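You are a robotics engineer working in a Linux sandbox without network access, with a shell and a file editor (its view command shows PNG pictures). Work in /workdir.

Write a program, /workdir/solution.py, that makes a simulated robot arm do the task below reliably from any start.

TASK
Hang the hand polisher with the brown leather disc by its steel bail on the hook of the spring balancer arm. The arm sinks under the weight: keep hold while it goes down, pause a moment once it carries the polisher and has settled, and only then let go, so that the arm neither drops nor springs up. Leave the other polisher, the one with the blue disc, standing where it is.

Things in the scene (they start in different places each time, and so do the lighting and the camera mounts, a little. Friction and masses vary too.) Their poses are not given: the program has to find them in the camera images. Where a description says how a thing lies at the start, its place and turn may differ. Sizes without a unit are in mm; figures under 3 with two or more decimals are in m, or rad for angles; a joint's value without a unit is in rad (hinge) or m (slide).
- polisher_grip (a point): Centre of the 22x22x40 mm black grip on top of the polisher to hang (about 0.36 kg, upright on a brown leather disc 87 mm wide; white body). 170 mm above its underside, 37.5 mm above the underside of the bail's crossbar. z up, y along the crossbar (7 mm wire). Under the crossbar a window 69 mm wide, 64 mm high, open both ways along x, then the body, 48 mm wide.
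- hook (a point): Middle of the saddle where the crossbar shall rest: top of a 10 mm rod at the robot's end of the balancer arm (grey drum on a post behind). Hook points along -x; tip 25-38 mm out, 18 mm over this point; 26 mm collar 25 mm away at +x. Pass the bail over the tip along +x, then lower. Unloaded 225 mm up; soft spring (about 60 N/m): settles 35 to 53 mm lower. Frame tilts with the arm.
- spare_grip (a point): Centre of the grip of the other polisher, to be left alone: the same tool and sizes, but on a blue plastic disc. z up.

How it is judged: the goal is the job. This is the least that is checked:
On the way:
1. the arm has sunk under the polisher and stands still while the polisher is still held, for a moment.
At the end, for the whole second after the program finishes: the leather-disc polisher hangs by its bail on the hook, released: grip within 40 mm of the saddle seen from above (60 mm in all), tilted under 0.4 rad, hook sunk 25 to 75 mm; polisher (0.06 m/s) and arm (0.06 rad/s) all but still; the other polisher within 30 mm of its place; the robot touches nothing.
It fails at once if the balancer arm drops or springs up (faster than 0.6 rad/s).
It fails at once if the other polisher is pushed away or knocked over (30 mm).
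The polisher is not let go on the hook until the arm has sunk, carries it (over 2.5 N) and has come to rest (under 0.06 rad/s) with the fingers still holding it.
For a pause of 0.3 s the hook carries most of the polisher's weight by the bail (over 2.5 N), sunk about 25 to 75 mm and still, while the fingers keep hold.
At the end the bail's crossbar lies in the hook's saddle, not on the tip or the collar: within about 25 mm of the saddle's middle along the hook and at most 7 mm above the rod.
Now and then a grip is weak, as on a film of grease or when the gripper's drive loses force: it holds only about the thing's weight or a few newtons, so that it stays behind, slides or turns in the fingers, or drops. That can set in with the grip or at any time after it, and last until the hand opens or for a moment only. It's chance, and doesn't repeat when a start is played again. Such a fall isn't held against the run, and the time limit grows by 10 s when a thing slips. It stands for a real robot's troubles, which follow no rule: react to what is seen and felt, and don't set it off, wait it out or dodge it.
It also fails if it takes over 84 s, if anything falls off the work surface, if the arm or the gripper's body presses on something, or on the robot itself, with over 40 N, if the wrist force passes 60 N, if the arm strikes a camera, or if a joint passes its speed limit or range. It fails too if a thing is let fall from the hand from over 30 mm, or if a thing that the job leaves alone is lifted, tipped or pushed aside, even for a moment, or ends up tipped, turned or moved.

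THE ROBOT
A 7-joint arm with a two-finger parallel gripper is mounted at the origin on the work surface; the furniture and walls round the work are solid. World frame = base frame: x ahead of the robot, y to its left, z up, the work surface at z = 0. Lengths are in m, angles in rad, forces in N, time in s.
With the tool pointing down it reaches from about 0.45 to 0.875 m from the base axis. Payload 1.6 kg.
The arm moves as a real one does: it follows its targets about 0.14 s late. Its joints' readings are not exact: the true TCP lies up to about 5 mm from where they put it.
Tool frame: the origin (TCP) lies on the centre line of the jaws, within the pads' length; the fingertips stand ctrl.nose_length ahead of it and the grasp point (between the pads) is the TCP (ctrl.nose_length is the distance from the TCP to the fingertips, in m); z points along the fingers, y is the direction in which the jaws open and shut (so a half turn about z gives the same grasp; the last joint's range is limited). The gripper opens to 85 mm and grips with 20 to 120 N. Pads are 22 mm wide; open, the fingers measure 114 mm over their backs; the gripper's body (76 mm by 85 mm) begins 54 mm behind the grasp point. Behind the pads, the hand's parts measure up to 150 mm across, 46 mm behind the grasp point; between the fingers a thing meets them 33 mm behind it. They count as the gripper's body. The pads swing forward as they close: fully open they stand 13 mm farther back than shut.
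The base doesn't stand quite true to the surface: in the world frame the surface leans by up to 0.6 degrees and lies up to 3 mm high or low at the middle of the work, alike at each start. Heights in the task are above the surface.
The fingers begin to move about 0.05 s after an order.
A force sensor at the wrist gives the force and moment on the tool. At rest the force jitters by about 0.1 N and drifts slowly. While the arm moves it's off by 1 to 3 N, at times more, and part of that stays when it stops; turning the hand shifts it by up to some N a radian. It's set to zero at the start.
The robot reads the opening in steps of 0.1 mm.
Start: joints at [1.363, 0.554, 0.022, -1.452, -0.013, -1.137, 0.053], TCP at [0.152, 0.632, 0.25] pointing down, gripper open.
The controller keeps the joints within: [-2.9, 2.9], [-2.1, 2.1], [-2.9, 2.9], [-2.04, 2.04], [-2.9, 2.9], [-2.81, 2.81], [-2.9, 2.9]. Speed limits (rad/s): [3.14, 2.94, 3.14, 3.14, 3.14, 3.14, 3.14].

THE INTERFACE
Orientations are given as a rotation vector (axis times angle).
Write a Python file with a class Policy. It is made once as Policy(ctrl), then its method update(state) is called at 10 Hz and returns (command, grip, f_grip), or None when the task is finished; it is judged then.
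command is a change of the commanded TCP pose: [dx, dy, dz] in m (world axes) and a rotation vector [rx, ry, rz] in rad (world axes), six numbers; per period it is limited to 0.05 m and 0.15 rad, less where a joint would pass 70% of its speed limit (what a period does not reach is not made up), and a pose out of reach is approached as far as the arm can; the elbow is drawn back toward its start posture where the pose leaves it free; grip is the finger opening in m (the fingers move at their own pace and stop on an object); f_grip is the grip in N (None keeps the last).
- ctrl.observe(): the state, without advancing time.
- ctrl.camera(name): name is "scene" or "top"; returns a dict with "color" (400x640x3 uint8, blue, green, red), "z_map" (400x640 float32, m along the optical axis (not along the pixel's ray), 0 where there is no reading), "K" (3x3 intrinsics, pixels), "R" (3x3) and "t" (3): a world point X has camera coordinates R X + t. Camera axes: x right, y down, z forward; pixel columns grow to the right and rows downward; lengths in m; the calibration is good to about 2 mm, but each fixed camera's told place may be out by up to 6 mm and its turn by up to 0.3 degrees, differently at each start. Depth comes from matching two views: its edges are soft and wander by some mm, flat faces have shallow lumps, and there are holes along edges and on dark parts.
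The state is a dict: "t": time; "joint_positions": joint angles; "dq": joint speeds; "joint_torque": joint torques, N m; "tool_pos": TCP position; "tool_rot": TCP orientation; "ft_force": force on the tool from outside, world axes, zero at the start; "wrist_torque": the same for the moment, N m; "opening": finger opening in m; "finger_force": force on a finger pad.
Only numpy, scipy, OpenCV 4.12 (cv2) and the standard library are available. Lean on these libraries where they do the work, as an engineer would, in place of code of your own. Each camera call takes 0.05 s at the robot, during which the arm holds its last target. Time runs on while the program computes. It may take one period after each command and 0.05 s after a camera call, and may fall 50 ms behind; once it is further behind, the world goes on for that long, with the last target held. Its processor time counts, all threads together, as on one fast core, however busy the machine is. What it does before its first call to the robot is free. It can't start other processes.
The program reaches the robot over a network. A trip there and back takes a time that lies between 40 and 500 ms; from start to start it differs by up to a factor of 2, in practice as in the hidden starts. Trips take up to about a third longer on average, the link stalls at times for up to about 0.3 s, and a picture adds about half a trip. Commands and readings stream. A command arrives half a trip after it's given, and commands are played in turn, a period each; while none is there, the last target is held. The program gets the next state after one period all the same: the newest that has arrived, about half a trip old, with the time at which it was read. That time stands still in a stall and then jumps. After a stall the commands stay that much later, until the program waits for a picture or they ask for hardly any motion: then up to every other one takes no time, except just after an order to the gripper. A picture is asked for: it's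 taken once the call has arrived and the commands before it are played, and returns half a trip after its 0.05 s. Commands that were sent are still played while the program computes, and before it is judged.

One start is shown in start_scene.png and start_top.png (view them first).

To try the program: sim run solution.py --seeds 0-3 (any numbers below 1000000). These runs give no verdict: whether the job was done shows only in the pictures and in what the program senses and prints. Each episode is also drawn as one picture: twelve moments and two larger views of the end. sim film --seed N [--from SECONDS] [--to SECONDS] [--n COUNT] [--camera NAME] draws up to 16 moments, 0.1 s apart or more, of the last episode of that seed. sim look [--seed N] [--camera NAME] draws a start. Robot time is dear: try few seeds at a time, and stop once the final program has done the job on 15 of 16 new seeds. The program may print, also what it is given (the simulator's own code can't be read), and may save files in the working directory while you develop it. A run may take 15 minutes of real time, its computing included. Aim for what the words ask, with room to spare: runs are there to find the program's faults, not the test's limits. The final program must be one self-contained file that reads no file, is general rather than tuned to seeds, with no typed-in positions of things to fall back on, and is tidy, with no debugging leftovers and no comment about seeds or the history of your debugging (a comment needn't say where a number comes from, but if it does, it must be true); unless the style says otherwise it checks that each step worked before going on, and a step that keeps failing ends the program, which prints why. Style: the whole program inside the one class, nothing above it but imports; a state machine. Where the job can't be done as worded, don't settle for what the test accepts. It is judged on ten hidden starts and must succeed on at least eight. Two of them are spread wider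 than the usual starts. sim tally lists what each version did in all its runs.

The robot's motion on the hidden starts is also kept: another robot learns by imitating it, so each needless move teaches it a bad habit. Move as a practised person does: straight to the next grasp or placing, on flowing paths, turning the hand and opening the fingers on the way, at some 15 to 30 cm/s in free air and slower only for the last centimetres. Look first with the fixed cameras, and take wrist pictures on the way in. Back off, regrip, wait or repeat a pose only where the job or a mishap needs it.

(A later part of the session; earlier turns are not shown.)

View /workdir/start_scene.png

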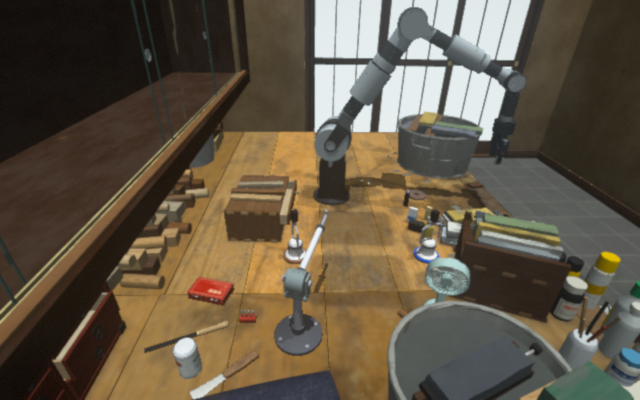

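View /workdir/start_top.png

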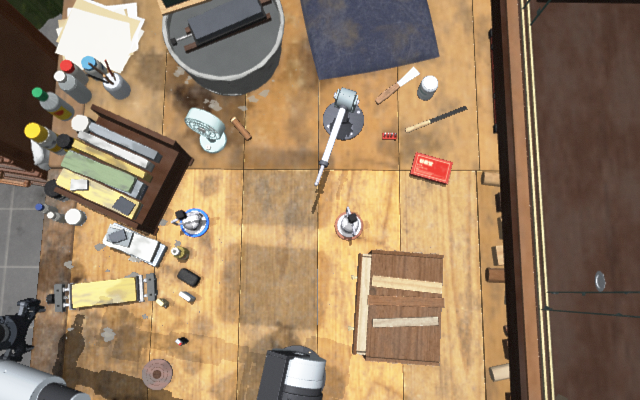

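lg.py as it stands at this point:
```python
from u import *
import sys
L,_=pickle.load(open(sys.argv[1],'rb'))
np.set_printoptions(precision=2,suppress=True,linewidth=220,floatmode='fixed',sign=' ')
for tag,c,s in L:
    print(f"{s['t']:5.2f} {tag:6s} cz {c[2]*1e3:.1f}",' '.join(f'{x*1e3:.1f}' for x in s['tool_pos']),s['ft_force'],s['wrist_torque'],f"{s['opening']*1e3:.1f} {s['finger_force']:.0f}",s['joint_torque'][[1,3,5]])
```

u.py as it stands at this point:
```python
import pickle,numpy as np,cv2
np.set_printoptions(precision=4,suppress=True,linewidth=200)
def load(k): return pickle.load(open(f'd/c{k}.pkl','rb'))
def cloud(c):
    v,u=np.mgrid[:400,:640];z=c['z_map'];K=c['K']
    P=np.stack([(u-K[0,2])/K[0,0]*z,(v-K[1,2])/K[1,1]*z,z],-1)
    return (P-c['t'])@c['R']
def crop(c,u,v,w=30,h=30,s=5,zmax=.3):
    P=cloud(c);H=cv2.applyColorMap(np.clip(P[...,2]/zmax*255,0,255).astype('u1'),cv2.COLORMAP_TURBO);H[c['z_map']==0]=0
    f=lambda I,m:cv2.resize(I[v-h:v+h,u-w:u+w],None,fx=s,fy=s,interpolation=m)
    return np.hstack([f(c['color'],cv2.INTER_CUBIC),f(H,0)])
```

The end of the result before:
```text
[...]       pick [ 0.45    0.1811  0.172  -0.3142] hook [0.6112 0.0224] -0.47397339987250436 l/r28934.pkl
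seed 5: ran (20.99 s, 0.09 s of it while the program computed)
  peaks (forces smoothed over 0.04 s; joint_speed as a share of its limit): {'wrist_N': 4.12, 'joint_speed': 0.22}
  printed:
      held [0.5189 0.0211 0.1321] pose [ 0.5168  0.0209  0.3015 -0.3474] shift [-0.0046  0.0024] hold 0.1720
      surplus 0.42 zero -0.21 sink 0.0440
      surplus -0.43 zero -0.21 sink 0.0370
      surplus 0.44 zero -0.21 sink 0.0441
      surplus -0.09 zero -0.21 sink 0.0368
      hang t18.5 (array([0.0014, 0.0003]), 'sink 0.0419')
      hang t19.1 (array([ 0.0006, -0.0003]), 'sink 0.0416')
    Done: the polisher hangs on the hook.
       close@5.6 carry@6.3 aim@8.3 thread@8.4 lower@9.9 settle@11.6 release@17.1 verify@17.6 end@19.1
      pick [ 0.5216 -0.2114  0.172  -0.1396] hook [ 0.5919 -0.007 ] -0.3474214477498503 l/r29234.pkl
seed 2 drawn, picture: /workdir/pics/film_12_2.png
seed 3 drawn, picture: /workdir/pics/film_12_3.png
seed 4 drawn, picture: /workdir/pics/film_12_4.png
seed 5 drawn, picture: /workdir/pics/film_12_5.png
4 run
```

```bash
cd /workdir; python3 lg.py l/r29234.pkl | cut -c1-100 | awk '$1>5'; python3 lg.py l/r28934.pkl | cut -c1-100 | awk '$1>3.2 && $1<5.5'
cat > v3.py <<'E'
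from u import *
import sys
rows=[]
for f in sys.argv[1:]:
    L,P=pickle.load(open(f,'rb'));row=[]
    for st,n,im,c in P[2:]:
        if n!='scene':continue
        c0=[p for p in P if p[0]=='verify'];c=c0[-1][3] if c0 else c
        q=im['K']@(im['R']@np.r_[c[:2],.18]+im['t']);u,v=(q[:2]/q[2]).astype(int)
        I=cv2.resize(im['color'][v-65:v+55,u-40:u+40],None,fx=4,fy=4,interpolation=cv2.INTER_CUBIC);I=(255*(I/255)**.7).astype('u1');cv2.putText(I,st,(5,20),0,.6,(0,255,255));row.append(I)
    rows.append(np.hstack((row+[row[0]*0]*6)[:6]))
cv2.imwrite('a.png',np.vstack(rows))
E
python3 v3.py l/r39210.pkl l/r29212.pkl l/r28934.pkl l/r29234.pkl
```

View /workdir/a.png

```text
 5.05 reach  cz 203.4 543.8 -163.6 284.0 [ 1.28  0.54 -0.52] [-0.04 -0.07 -0.06] 70.0 0 [-26.92  10.
 5.15 reach  cz 191.0 536.0 -182.4 271.6 [ 3.33 -0.04  0.88] [-0.05 -0.10 -0.04] 70.0 0 [-27.65  10.
 5.24 reach  cz 181.7 529.4 -197.1 259.4 [ 1.19 -1.58  0.59] [-0.08 -0.09 -0.06] 70.0 0 [-27.18  10.
 5.33 reach  cz 175.7 525.0 -206.7 247.3 [ 2.53 -1.01  0.09] [-0.08 -0.09 -0.05] 70.0 0 [-27.37  10.
 5.42 reach  cz 172.7 522.5 -211.9 232.7 [ 2.37 -1.15 -0.17] [-0.06 -0.10 -0.05] 70.0 0 [-29.51  10.
 5.54 reach  cz 172.0 521.5 -213.9 213.1 [ 2.23 -0.72 -0.66] [-0.06 -0.10 -0.05] 70.0 0 [-34.04  10.
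 5.64 close  cz 172.0 521.5 -213.7 199.3 [ 1.21 -0.80 -0.39] [-0.04 -0.10 -0.05] 70.0 0 [-34.93   9.
 5.74 close  cz 172.0 521.7 -212.5 187.8 [ 1.86  0.03 -0.40] [-0.03 -0.08 -0.06] 70.0 0 [-37.84   9.
 5.84 close  cz 172.0 521.8 -211.3 179.6 [ 1.76 -0.74  0.53] [-0.02 -0.11 -0.06] 70.0 0 [-39.07   9.
 5.95 close  cz 172.0 521.8 -211.0 174.9 [ 1.53 -0.85 -0.10] [-0.03 -0.10 -0.06] 70.0 0 [-38.15   9.
 6.05 close  cz 172.0 521.9 -211.0 173.2 [ 2.30 -0.85 -0.36] [-0.03 -0.12 -0.06] 64.2 0 [-39.97   9.
 6.13 close  cz 172.0 521.8 -210.9 172.3 [ 1.96 -0.86 -0.15] [-0.05 -0.11 -0.06] 52.0 0 [-44.45   9.
 6.23 close  cz 172.0 521.8 -210.9 171.9 [ 1.46 -0.98 -0.21] [-0.05 -0.10 -0.05] 36.8 0 [-43.54   8.
 6.34 carry  cz 173.3 521.9 -210.8 172.3 [ 1.71  1.95  5.59] [ 0.33 -0.12 -0.09] 21.1 60 [-41.33   8
 6.44 carry  cz 178.5 521.9 -210.7 172.3 [ 2.40 -0.32 -0.26] [ 0.02 -0.17 -0.05] 21.0 59 [-42.00   8
 6.53 carry  cz 188.9 521.9 -210.8 172.4 [ 2.07 -0.02 -0.31] [ 0.05 -0.18 -0.06] 21.0 59 [-42.29   8
 6.65 carry  cz 202.7 521.9 -210.8 172.4 [ 2.44 -0.03 -0.53] [ 0.08 -0.21 -0.05] 21.0 59 [-42.39   8
 6.74 carry  cz 216.3 521.8 -210.8 172.4 [ 2.15 -0.51 -2.11] [ 0.04 -0.24 -0.05] 21.0 59 [-43.86   9
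 6.85 carry  cz 227.8 521.6 -211.0 173.1 [ 2.79 -0.77 -4.08] [-0.09 -0.21 -0.05] 21.0 59 [-50.01  11
 6.92 carry  cz 237.6 520.6 -210.7 175.3 [ 1.45 -0.73 -4.78] [-0.05 -0.09 -0.05] 21.0 59 [-52.69  15
 7.05 carry  cz 246.6 520.7 -210.6 185.8 [ 2.05 -0.95 -3.92] [-0.07 -0.15 -0.05] 21.0 59 [-52.23  14
 7.15 carry  cz 255.6 521.1 -210.0 199.0 [ 0.69 -1.33 -3.28] [-0.14 -0.14 -0.04] 21.0 59 [-47.76  13
 7.25 carry  cz 264.7 520.7 -205.8 213.0 [ 2.02 -2.98 -2.07] [-0.23 -0.13 -0.04] 21.0 59 [-44.82  12
 7.32 carry  cz 273.6 520.4 -198.8 221.4 [ 1.07 -1.43 -2.89] [-0.16 -0.03 -0.06] 21.0 59 [-44.32  11
 7.44 carry  cz 281.4 520.1 -177.8 235.5 [ 2.28 -2.09 -2.43] [-0.12 -0.15 -0.04] 21.0 59 [-43.08   9
 7.54 carry  cz 287.4 517.2 -156.7 244.8 [ 0.94 -2.04 -2.70] [-0.09 -0.12 -0.04] 21.0 59 [-41.30  10
 7.65 carry  cz 291.7 513.1 -132.7 254.7 [ 2.19 -1.33 -3.47] [-0.06 -0.14 -0.08] 21.0 59 [-39.57  11
 7.75 carry  cz 295.1 508.2 -110.6 263.9 [ 1.96 -0.45 -4.12] [-0.09 -0.11 -0.06] 21.0 59 [-36.79  11
 7.84 carry  cz 298.1 503.4 -90.9 272.2 [ 1.14 -1.69 -3.71] [-0.05 -0.11 -0.06] 21.0 59 [-31.05  12.
 7.93 carry  cz 300.2 499.4 -72.8 280.1 [ 2.64 -1.61 -3.76] [-0.06 -0.05 -0.07] 21.0 59 [-24.31  12.
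 8.03 carry  cz 301.2 497.9 -54.1 287.2 [ 2.39 -0.07 -3.60] [-0.07 -0.13 -0.07] 21.0 59 [-20.23  15.
 8.14 carry  cz 301.5 499.4 -35.0 292.1 [ 2.50 -1.47 -3.80] [-0.05 -0.06 -0.05] 21.0 59 [-23.79  16.
 8.21 carry  cz 301.5 502.5 -23.9 294.8 [ 1.74 -1.15 -3.34] [-0.09 -0.11 -0.07] 21.0 59 [-21.60  15.
 8.35 aim    cz 301.5 509.6 -2.1 299.8 [ 2.61 -0.54 -3.28] [-0.03 -0.16 -0.07] 21.0 59 [-23.64  14.8
 8.45 thread cz 301.5 513.5 10.1 301.6 [ 2.60 -0.14 -3.43] [ 0.01 -0.15 -0.06] 21.0 59 [-25.14  14.5
 9.02 thread cz 301.5 516.8 21.9 301.9 [ 1.67 -1.31 -3.36] [-0.09 -0.13 -0.06] 21.0 59 [-26.42  15.4
 9.12 thread cz 301.5 516.8 21.6 301.9 [ 1.92 -1.05 -3.15] [-0.08 -0.13 -0.07] 21.0 59 [-26.37  15.5
 9.22 thread cz 301.5 516.8 21.5 301.9 [ 2.00 -0.93 -3.44] [-0.09 -0.11 -0.06] 21.0 59 [-26.22  15.6
 9.33 thread cz 301.5 517.2 21.3 302.0 [ 2.04 -1.00 -2.94] [-0.05 -0.10 -0.09] 21.0 59 [-24.22  15.6
 9.42 thread cz 301.5 518.0 21.0 302.2 [ 1.67 -0.72 -3.17] [-0.06 -0.08 -0.07] 21.0 59 [-20.80  16.4
 9.52 thread cz 301.5 521.0 19.8 302.4 [ 1.36 -1.33 -3.46] [-0.07 -0.06 -0.07] 21.0 59 [-17.58  16.8
 9.62 thread cz 300.8 526.9 17.3 302.4 [ 1.68 -1.31 -2.66] [-0.07 -0.10 -0.08] 21.0 59 [-19.51  16.8
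 9.72 thread cz 297.9 535.9 13.5 302.2 [ 2.82 -0.81 -3.45] [-0.07 -0.10 -0.06] 21.0 59 [-22.59  16.4
 9.80 thread cz 292.0 543.4 10.6 301.9 [ 1.88 -2.01 -3.34] [-0.08 -0.11 -0.06] 21.0 59 [-26.21  15.9
 9.93 lower  cz 284.1 557.1 5.4 301.5 [ 1.57 -0.70 -3.50] [-0.11 -0.11 -0.07] 21.0 59 [-29.06  16.04
10.03 lower  cz 276.6 566.5 2.0 301.5 [ 1.16 -0.96 -2.76] [-0.08 -0.14 -0.06] 21.0 59 [-30.24  15.62
10.12 lower  cz 270.8 576.1 -1.5 300.8 [ 2.31 -0.91 -2.69] [-0.10 -0.16 -0.06] 21.0 59 [-32.70  14.4
10.22 lower  cz 266.2 582.8 -4.2 298.4 [ 3.05 -1.33 -2.88] [-0.11 -0.26 -0.07] 21.0 59 [-35.05  13.4
10.33 lower  cz 262.0 587.5 -6.1 292.3 [ 1.35 -1.21 -3.11] [-0.10 -0.08 -0.06] 21.0 59 [-35.87  12.0
10.43 lower  cz 257.9 590.1 -6.6 285.8 [ 1.74 -0.36 -3.22] [-0.09 -0.18 -0.05] 21.0 59 [-34.74  10.8
10.52 lower  cz 253.7 590.0 -6.6 279.6 [ 1.01 -0.86 -3.49] [-0.06 -0.11 -0.06] 21.0 59 [-34.58  12.4
10.59 lower  cz 249.6 589.8 -6.5 274.7 [ 1.76 -1.30 -3.41] [-0.10 -0.13 -0.07] 21.0 59 [-34.47  12.5
10.73 lower  cz 245.4 589.9 -6.6 267.7 [ 2.20 -0.91 -2.89] [-0.08 -0.12 -0.06] 21.0 59 [-33.86  12.0
10.82 lower  cz 241.3 589.9 -6.6 263.9 [ 2.15 -0.75 -3.28] [-0.06 -0.13 -0.07] 21.0 59 [-32.87  11.8
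10.93 lower  cz 237.1 590.0 -6.8 259.9 [ 1.08 -1.24 -1.90] [-0.10 -0.08 -0.07] 21.0 59 [-32.26  11.4
11.03 lower  cz 233.0 590.0 -6.8 255.3 [ 1.31 -0.99 -0.72] [-0.11 -0.06 -0.05] 21.0 59 [-32.22  11.2
11.12 lower  cz 228.8 589.9 -6.8 251.8 [ 2.06 -1.42 -1.24] [-0.13 -0.03 -0.04] 21.0 59 [-32.52  11.1
11.23 lower  cz 225.0 589.9 -6.8 246.8 [ 1.79 -1.49 -1.41] [-0.12 -0.02 -0.07] 21.0 59 [-32.54  11.1
11.32 lower  cz 222.2 589.9 -6.8 243.0 [ 1.53 -1.44 -0.91] [-0.13  0.01 -0.05] 21.0 59 [-32.34  10.9
11.43 lower  cz 220.8 589.9 -6.8 238.4 [ 0.57 -1.58 -0.19] [-0.11  0.07 -0.06] 21.0 59 [-32.39  10.9
11.52 lower  cz 220.5 589.9 -6.8 235.0 [ 1.18 -1.26 -0.59] [-0.15  0.06 -0.07] 21.0 59 [-32.34  10.8
11.60 settle cz 220.5 589.9 -6.8 231.5 [ 0.90 -0.85 -0.12] [-0.15  0.06 -0.06] 21.0 59 [-32.61  10.8
11.73 settle cz 220.5 589.9 -6.9 226.4 [ 1.17 -1.84 -0.21] [-0.20  0.02 -0.05] 21.0 59 [-33.72  10.6
11.82 settle cz 220.5 590.0 -6.9 223.6 [ 1.21 -2.13  0.26] [-0.23 -0.01 -0.06] 21.0 59 [-34.57  10.5
11.91 settle cz 220.5 590.0 -6.9 222.1 [ 1.78 -2.46 -0.06] [-0.27 -0.08 -0.05] 21.0 59 [-34.60  10.5
12.03 settle cz 220.5 590.1 -6.9 221.2 [ 1.92 -2.03  0.26] [-0.29 -0.11 -0.07] 21.0 59 [-33.49  10.1
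12.12 settle cz 220.5 590.1 -6.9 221.0 [ 2.17 -2.16  0.26] [-0.30 -0.13 -0.07] 21.0 59 [-34.66  10.0
12.23 settle cz 220.5 590.0 -6.8 220.9 [ 2.24 -2.07  0.35] [-0.29 -0.16 -0.07] 21.0 59 [-35.67   9.8
12.33 settle cz 220.5 590.0 -6.8 220.7 [ 1.89 -2.09  0.46] [-0.28 -0.14 -0.06] 21.0 59 [-36.94   9.8
12.43 settle cz 220.5 589.9 -6.7 220.6 [ 2.26 -1.94  0.25] [-0.26 -0.16 -0.05] 21.0 59 [-38.37   9.9
12.52 settle cz 220.8 589.9 -6.7 220.5 [ 2.04 -2.05 -0.02] [-0.26 -0.16 -0.05] 21.0 59 [-39.97   9.9
12.63 settle cz 222.0 589.9 -6.7 220.4 [ 2.19 -1.98  0.30] [-0.22 -0.16 -0.06] 21.0 59 [-42.27   9.8
12.73 settle cz 224.0 589.8 -6.7 220.4 [ 2.02 -1.80  0.06] [-0.24 -0.17 -0.06] 21.0 59 [-41.86   9.9
12.83 settle cz 226.1 589.8 -6.7 220.6 [ 2.06 -1.82  0.16] [-0.20 -0.13 -0.05] 21.0 59 [-41.45   9.9
12.93 settle cz 227.2 589.8 -6.7 220.8 [ 1.83 -1.88  0.00] [-0.19 -0.08 -0.05] 21.0 59 [-41.64  10.0
13.02 settle cz 227.5 589.9 -6.7 221.0 [ 1.12 -1.94 -0.05] [-0.18  0.05 -0.07] 21.0 59 [-42.50  10.7
13.12 settle cz 227.5 589.8 -6.7 221.6 [ 2.23 -1.53 -0.47] [-0.18 -0.20 -0.07] 21.0 59 [-43.06  12.9
13.23 settle cz 227.5 589.2 -6.7 223.4 [ 1.46 -1.46 -0.74] [-0.16 -0.11 -0.06] 21.0 59 [-42.19  13.9
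13.32 settle cz 227.5 589.2 -6.7 225.2 [ 1.29 -1.17 -0.66] [-0.15  0.03 -0.08] 21.0 59 [-40.79  13.8
13.43 settle cz 227.5 589.4 -6.7 227.0 [ 1.07 -1.63 -0.51] [-0.16  0.10 -0.05] 21.0 59 [-40.09  13.9
13.52 settle cz 227.5 589.6 -6.7 227.7 [ 0.85 -1.44 -0.43] [-0.14  0.09 -0.04] 21.0 59 [-40.55  14.0
13.62 settle cz 227.5 589.7 -6.7 227.8 [ 0.84 -1.35 -0.81] [-0.14  0.10 -0.05] 21.0 59 [-41.29  14.1
13.72 settle cz 227.5 589.7 -6.7 227.8 [ 0.85 -1.55 -0.68] [-0.15  0.10 -0.05] 21.0 59 [-41.75  14.1
13.82 settle cz 227.5 589.8 -6.8 227.8 [ 0.93 -1.28 -0.80] [-0.15  0.10 -0.06] 21.0 59 [-42.50  14.1
13.93 settle cz 227.5 589.8 -6.8 227.9 [ 0.88 -1.26 -0.61] [-0.15  0.10 -0.07] 21.0 59 [-41.59  14.1
14.03 settle cz 227.2 589.9 -6.8 228.0 [ 0.88 -1.58 -0.61] [-0.15  0.08 -0.06] 21.0 59 [-41.39  13.7
14.12 settle cz 226.1 589.9 -6.8 228.0 [ 1.06 -1.44 -0.46] [-0.16  0.09 -0.07] 21.0 59 [-41.56  13.6
14.22 settle cz 224.0 590.0 -6.8 228.1 [ 0.66 -1.66 -0.52] [-0.15  0.09 -0.07] 21.0 59 [-41.67  13.3
14.32 settle cz 221.9 590.0 -6.8 228.1 [ 0.90 -1.71 -0.61] [-0.16  0.10 -0.06] 21.0 59 [-41.58  12.9
14.43 settle cz 220.7 590.1 -6.8 228.1 [ 0.88 -1.64 -0.71] [-0.17  0.09 -0.05] 21.0 59 [-41.30  12.3
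14.53 settle cz 220.4 590.1 -6.8 228.1 [ 0.84 -1.70 -0.42] [-0.19  0.13 -0.05] 21.0 59 [-38.72  10.8
14.61 settle cz 220.4 590.2 -6.8 227.9 [ 0.92 -1.46 -0.38] [-0.17  0.10 -0.06] 21.0 59 [-32.90  10.4
14.73 settle cz 220.4 590.3 -6.8 226.2 [ 1.25 -1.41  0.20] [-0.19  0.04 -0.07] 21.0 59 [-30.02  10.4
14.83 settle cz 220.4 590.3 -6.8 223.8 [ 1.72 -2.10  0.67] [-0.22 -0.09 -0.07] 21.0 59 [-33.11  10.2
14.93 settle cz 220.4 590.3 -6.8 222.0 [ 2.05 -2.08  0.13] [-0.25 -0.17 -0.04] 21.0 59 [-34.46   9.9
14.99 settle cz 220.4 590.2 -6.8 221.4 [ 2.17 -1.67  0.31] [-0.24 -0.16 -0.05] 21.0 59 [-34.03  10.0
15.12 settle cz 220.4 590.1 -6.8 221.0 [ 1.98 -2.07  0.28] [-0.23 -0.15 -0.05] 21.0 59 [-33.31   9.8
15.22 settle cz 220.4 590.0 -6.8 220.9 [ 1.86 -2.02  0.56] [-0.21 -0.14 -0.05] 21.0 59 [-33.51   9.8
15.26 settle cz 220.4 590.0 -6.8 220.9 [ 1.79 -1.94  0.30] [-0.23 -0.15 -0.06] 21.0 59 [-33.60   9.8
15.43 settle cz 220.4 589.9 -6.8 220.8 [ 2.22 -1.91  0.13] [-0.22 -0.15 -0.05] 21.0 59 [-34.02   9.9
15.53 settle cz 220.4 589.9 -6.8 220.7 [ 1.70 -1.73  0.17] [-0.22 -0.15 -0.06] 21.0 59 [-34.45   9.8
15.60 settle cz 220.7 589.9 -6.8 220.7 [ 2.08 -1.55 -0.04] [-0.23 -0.16 -0.05] 21.0 59 [-34.81   9.7
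15.72 settle cz 221.9 589.9 -6.8 220.7 [ 2.02 -1.77  0.40] [-0.24 -0.16 -0.05] 21.0 59 [-35.39   9.8
15.80 settle cz 224.0 589.9 -6.8 220.6 [ 2.17 -1.86  0.13] [-0.22 -0.16 -0.05] 21.0 59 [-36.04   9.8
15.93 settle cz 226.2 589.9 -6.8 220.6 [ 1.90 -1.87  0.31] [-0.21 -0.15 -0.06] 21.0 59 [-36.90   9.9
16.02 settle cz 227.4 589.9 -6.7 220.6 [ 2.16 -1.92  0.18] [-0.23 -0.15 -0.05] 21.0 59 [-38.02   9.8
16.13 settle cz 227.7 589.9 -6.8 220.6 [ 1.86 -1.83  0.11] [-0.21 -0.13 -0.04] 21.0 59 [-42.56  11.0
16.21 settle cz 227.7 589.7 -6.7 220.8 [ 2.36 -1.96 -0.06] [-0.20 -0.20 -0.06] 21.0 59 [-43.98  12.9
16.32 settle cz 227.7 589.0 -6.7 222.7 [ 1.73 -1.74 -0.40] [-0.16 -0.06 -0.07] 21.0 59 [-42.59  14.0
16.43 settle cz 227.7 589.0 -6.6 225.4 [ 1.42 -1.63 -0.79] [-0.13  0.10 -0.07] 21.0 59 [-40.43  14.1
16.52 settle cz 227.7 589.4 -6.7 227.1 [ 1.13 -1.50 -0.25] [-0.16  0.09 -0.06] 21.0 59 [-39.74  13.9
16.62 settle cz 227.7 589.6 -6.7 227.8 [ 1.17 -1.18 -0.32] [-0.11  0.08 -0.07] 21.0 59 [-40.46  14.0
16.73 settle cz 227.7 589.7 -6.7 227.9 [ 1.15 -1.31 -0.43] [-0.12  0.08 -0.07] 21.0 59 [-41.02  14.1
16.83 settle cz 227.7 589.7 -6.7 228.0 [ 0.98 -1.23 -0.34] [-0.12  0.10 -0.06] 21.0 59 [-41.01  14.2
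16.93 settle cz 227.7 589.8 -6.8 228.0 [ 1.16 -1.28 -0.24] [-0.12  0.10 -0.07] 21.0 59 [-41.21  14.2
17.03 settle cz 227.7 589.8 -6.8 228.0 [ 0.94 -1.37 -0.33] [-0.12  0.10 -0.05] 21.0 59 [-41.55  14.2
17.13 release cz 227.7 589.8 -6.8 228.0 [ 0.79 -1.27 -0.16] [-0.11  0.10 -0.05] 21.0 59 [-41.86  14.
17.21 release cz 227.7 589.8 -6.8 228.0 [ 0.93 -1.34 -0.36] [-0.12  0.11 -0.07] 21.0 59 [-42.11  14.
17.32 release cz 227.7 589.9 -6.8 228.0 [ 0.87 -1.38 -0.36] [-0.12  0.09 -0.06] 21.0 59 [-42.00  14.
17.43 release cz 227.7 589.9 -6.8 228.1 [ 0.89 -1.46 -0.40] [-0.14  0.10 -0.04] 21.0 59 [-41.36  14.
17.52 release cz 227.7 590.0 -6.7 228.2 [ 1.90 -1.08  0.11] [-0.06 -0.10 -0.07] 25.8 0 [-41.27  13.5
17.63 verify cz 228.8 590.1 -6.6 228.3 [ 1.77 -1.15  0.04] [-0.07 -0.11 -0.06] 43.1 0 [-41.08  13.33
17.73 verify cz 233.5 590.1 -6.6 228.3 [ 1.86 -1.19  0.03] [-0.07 -0.12 -0.06] 56.7 0 [-40.96  13.02
17.81 verify cz 242.8 590.1 -6.6 228.3 [ 1.73 -1.05 -0.12] [-0.05 -0.10 -0.06] 68.5 0 [-40.95  12.77
17.93 verify cz 255.7 590.1 -6.7 228.3 [ 2.00 -1.28 -0.23] [-0.06 -0.11 -0.07] 70.0 0 [-40.90  12.51
18.03 verify cz 269.7 590.1 -6.7 228.3 [ 1.80 -1.11 -0.03] [-0.09 -0.10 -0.06] 70.0 0 [-42.62  12.73
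18.13 verify cz 282.5 589.7 -6.7 229.1 [ 1.75 -1.26 -0.47] [-0.08 -0.10 -0.07] 70.0 0 [-45.59  14.57
18.23 verify cz 291.8 589.5 -6.8 233.2 [ 1.37 -1.24 -0.54] [-0.06 -0.10 -0.06] 70.0 0 [-48.03  14.89
18.32 verify cz 296.5 589.7 -6.8 239.9 [ 0.93 -0.84 -0.39] [-0.07 -0.12 -0.06] 70.0 0 [-47.19  15.02
18.43 verify cz 297.7 589.9 -6.8 252.8 [ 2.34 -1.39  0.17] [-0.07 -0.11 -0.06] 70.0 0 [-43.11  14.56
18.52 verify cz 297.7 590.1 -6.8 265.5 [ 2.69 -2.33 -0.67] [-0.05 -0.10 -0.06] 70.0 0 [-38.87  14.21
19.10 end    cz 297.7 589.7 -6.8 297.7 [ 1.86 -1.18  0.06] [-0.08 -0.11 -0.05] 70.0 0 [-37.35  14.48
 3.27 reach  cz 191.2 448.9 199.2 258.5 [ 1.75  1.96  0.03] [ 0.03 -0.01 -0.04] 70.0 0 [-17.30  10.2
 3.36 reach  cz 181.8 449.9 188.9 244.3 [ 1.38  2.37  0.95] [ 0.07 -0.02 -0.02] 70.0 0 [-18.20  10.0
 3.47 reach  cz 175.7 450.5 181.8 226.8 [ 1.37  1.69 -0.84] [ 0.04 -0.04 -0.02] 70.0 0 [-22.12   9.9
 3.57 reach  cz 172.7 450.5 180.1 211.0 [ 1.61  2.29  0.44] [ 0.07 -0.01  0.00] 70.0 0 [-27.22   9.7
 3.67 reach  cz 172.0 450.4 179.9 197.3 [ 0.01  2.32 -0.89] [ 0.07 -0.01 -0.03] 70.0 0 [-30.01   9.7
 3.73 close  cz 172.0 450.3 180.1 189.8 [ 1.50  2.51  0.50] [ 0.08 -0.03 -0.02] 70.0 0 [-31.08   9.2
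 3.87 close  cz 172.0 450.2 180.9 179.0 [ 0.64  2.61 -0.47] [ 0.08 -0.03 -0.02] 70.0 0 [-33.50   9.0
 3.97 close  cz 172.0 450.2 181.2 174.8 [ 0.63  2.20 -0.47] [ 0.09 -0.01 -0.03] 70.0 0 [-32.83   8.7
 3.97 close  cz 172.0 450.2 181.2 174.8 [ 0.63  2.20 -0.47] [ 0.09 -0.01 -0.03] 70.0 0 [-32.83   8.7
 3.97 close  cz 172.0 450.2 181.2 174.8 [ 0.63  2.20 -0.47] [ 0.09 -0.01 -0.03] 70.0 0 [-32.83   8.7
 4.26 close  cz 172.0 450.3 181.6 172.9 [ 0.68  2.48 -0.08] [ 0.08 -0.03 -0.02] 36.8 0 [-27.28   8.2
 4.36 close  cz 172.0 450.3 181.5 172.8 [ 0.27 -1.56  4.32] [-1.01  0.46  0.11] 21.8 22 [-26.97   8.
 4.47 carry  cz 173.3 450.1 181.5 172.9 [-1.39  1.89 10.75] [-0.49  0.60 -0.18] 21.1 58 [-26.14   8.
 4.57 carry  cz 178.4 450.1 181.5 172.9 [-1.31  1.75 10.65] [-0.50  0.56 -0.20] 21.1 58 [-26.27   8.
 4.66 carry  cz 188.6 450.1 181.5 172.9 [-1.05  1.76 10.62] [-0.49  0.58 -0.20] 21.1 58 [-26.03   8.
 4.77 carry  cz 202.6 450.1 181.5 172.9 [-1.47  1.74 10.80] [-0.49  0.57 -0.21] 21.1 58 [-28.88   8.
 4.86 carry  cz 218.0 449.9 181.5 172.9 [ 1.16  1.62  3.74] [-0.44  0.09 -0.06] 21.1 58 [-38.55  10.
 4.94 carry  cz 233.4 448.8 181.4 174.0 [ 0.13  2.59 -4.96] [ 0.09  0.06 -0.02] 21.1 59 [-49.03  14.
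 5.07 carry  cz 248.8 449.1 181.1 183.7 [ 0.39  3.70 -5.44] [ 0.08 -0.01 -0.01] 21.1 59 [-48.17  14.
 5.17 carry  cz 263.6 450.5 180.6 197.3 [ 1.05  3.20 -4.71] [ 0.10  0.01 -0.03] 21.1 59 [-38.45  14.
 5.25 carry  cz 276.3 452.5 179.1 210.0 [ 1.58  2.31 -4.50] [ 0.06  0.00 -0.02] 21.1 59 [-30.89  14.
 5.36 carry  cz 285.5 456.9 174.6 226.0 [-0.76  4.06 -4.24] [ 0.16  0.05 -0.03] 21.1 59 [-31.08  15.
 5.47 carry  cz 291.2 465.6 164.4 242.5 [-0.35  2.59 -4.70] [ 0.13  0.04 -0.03] 21.1 59 [-31.34  15.
```

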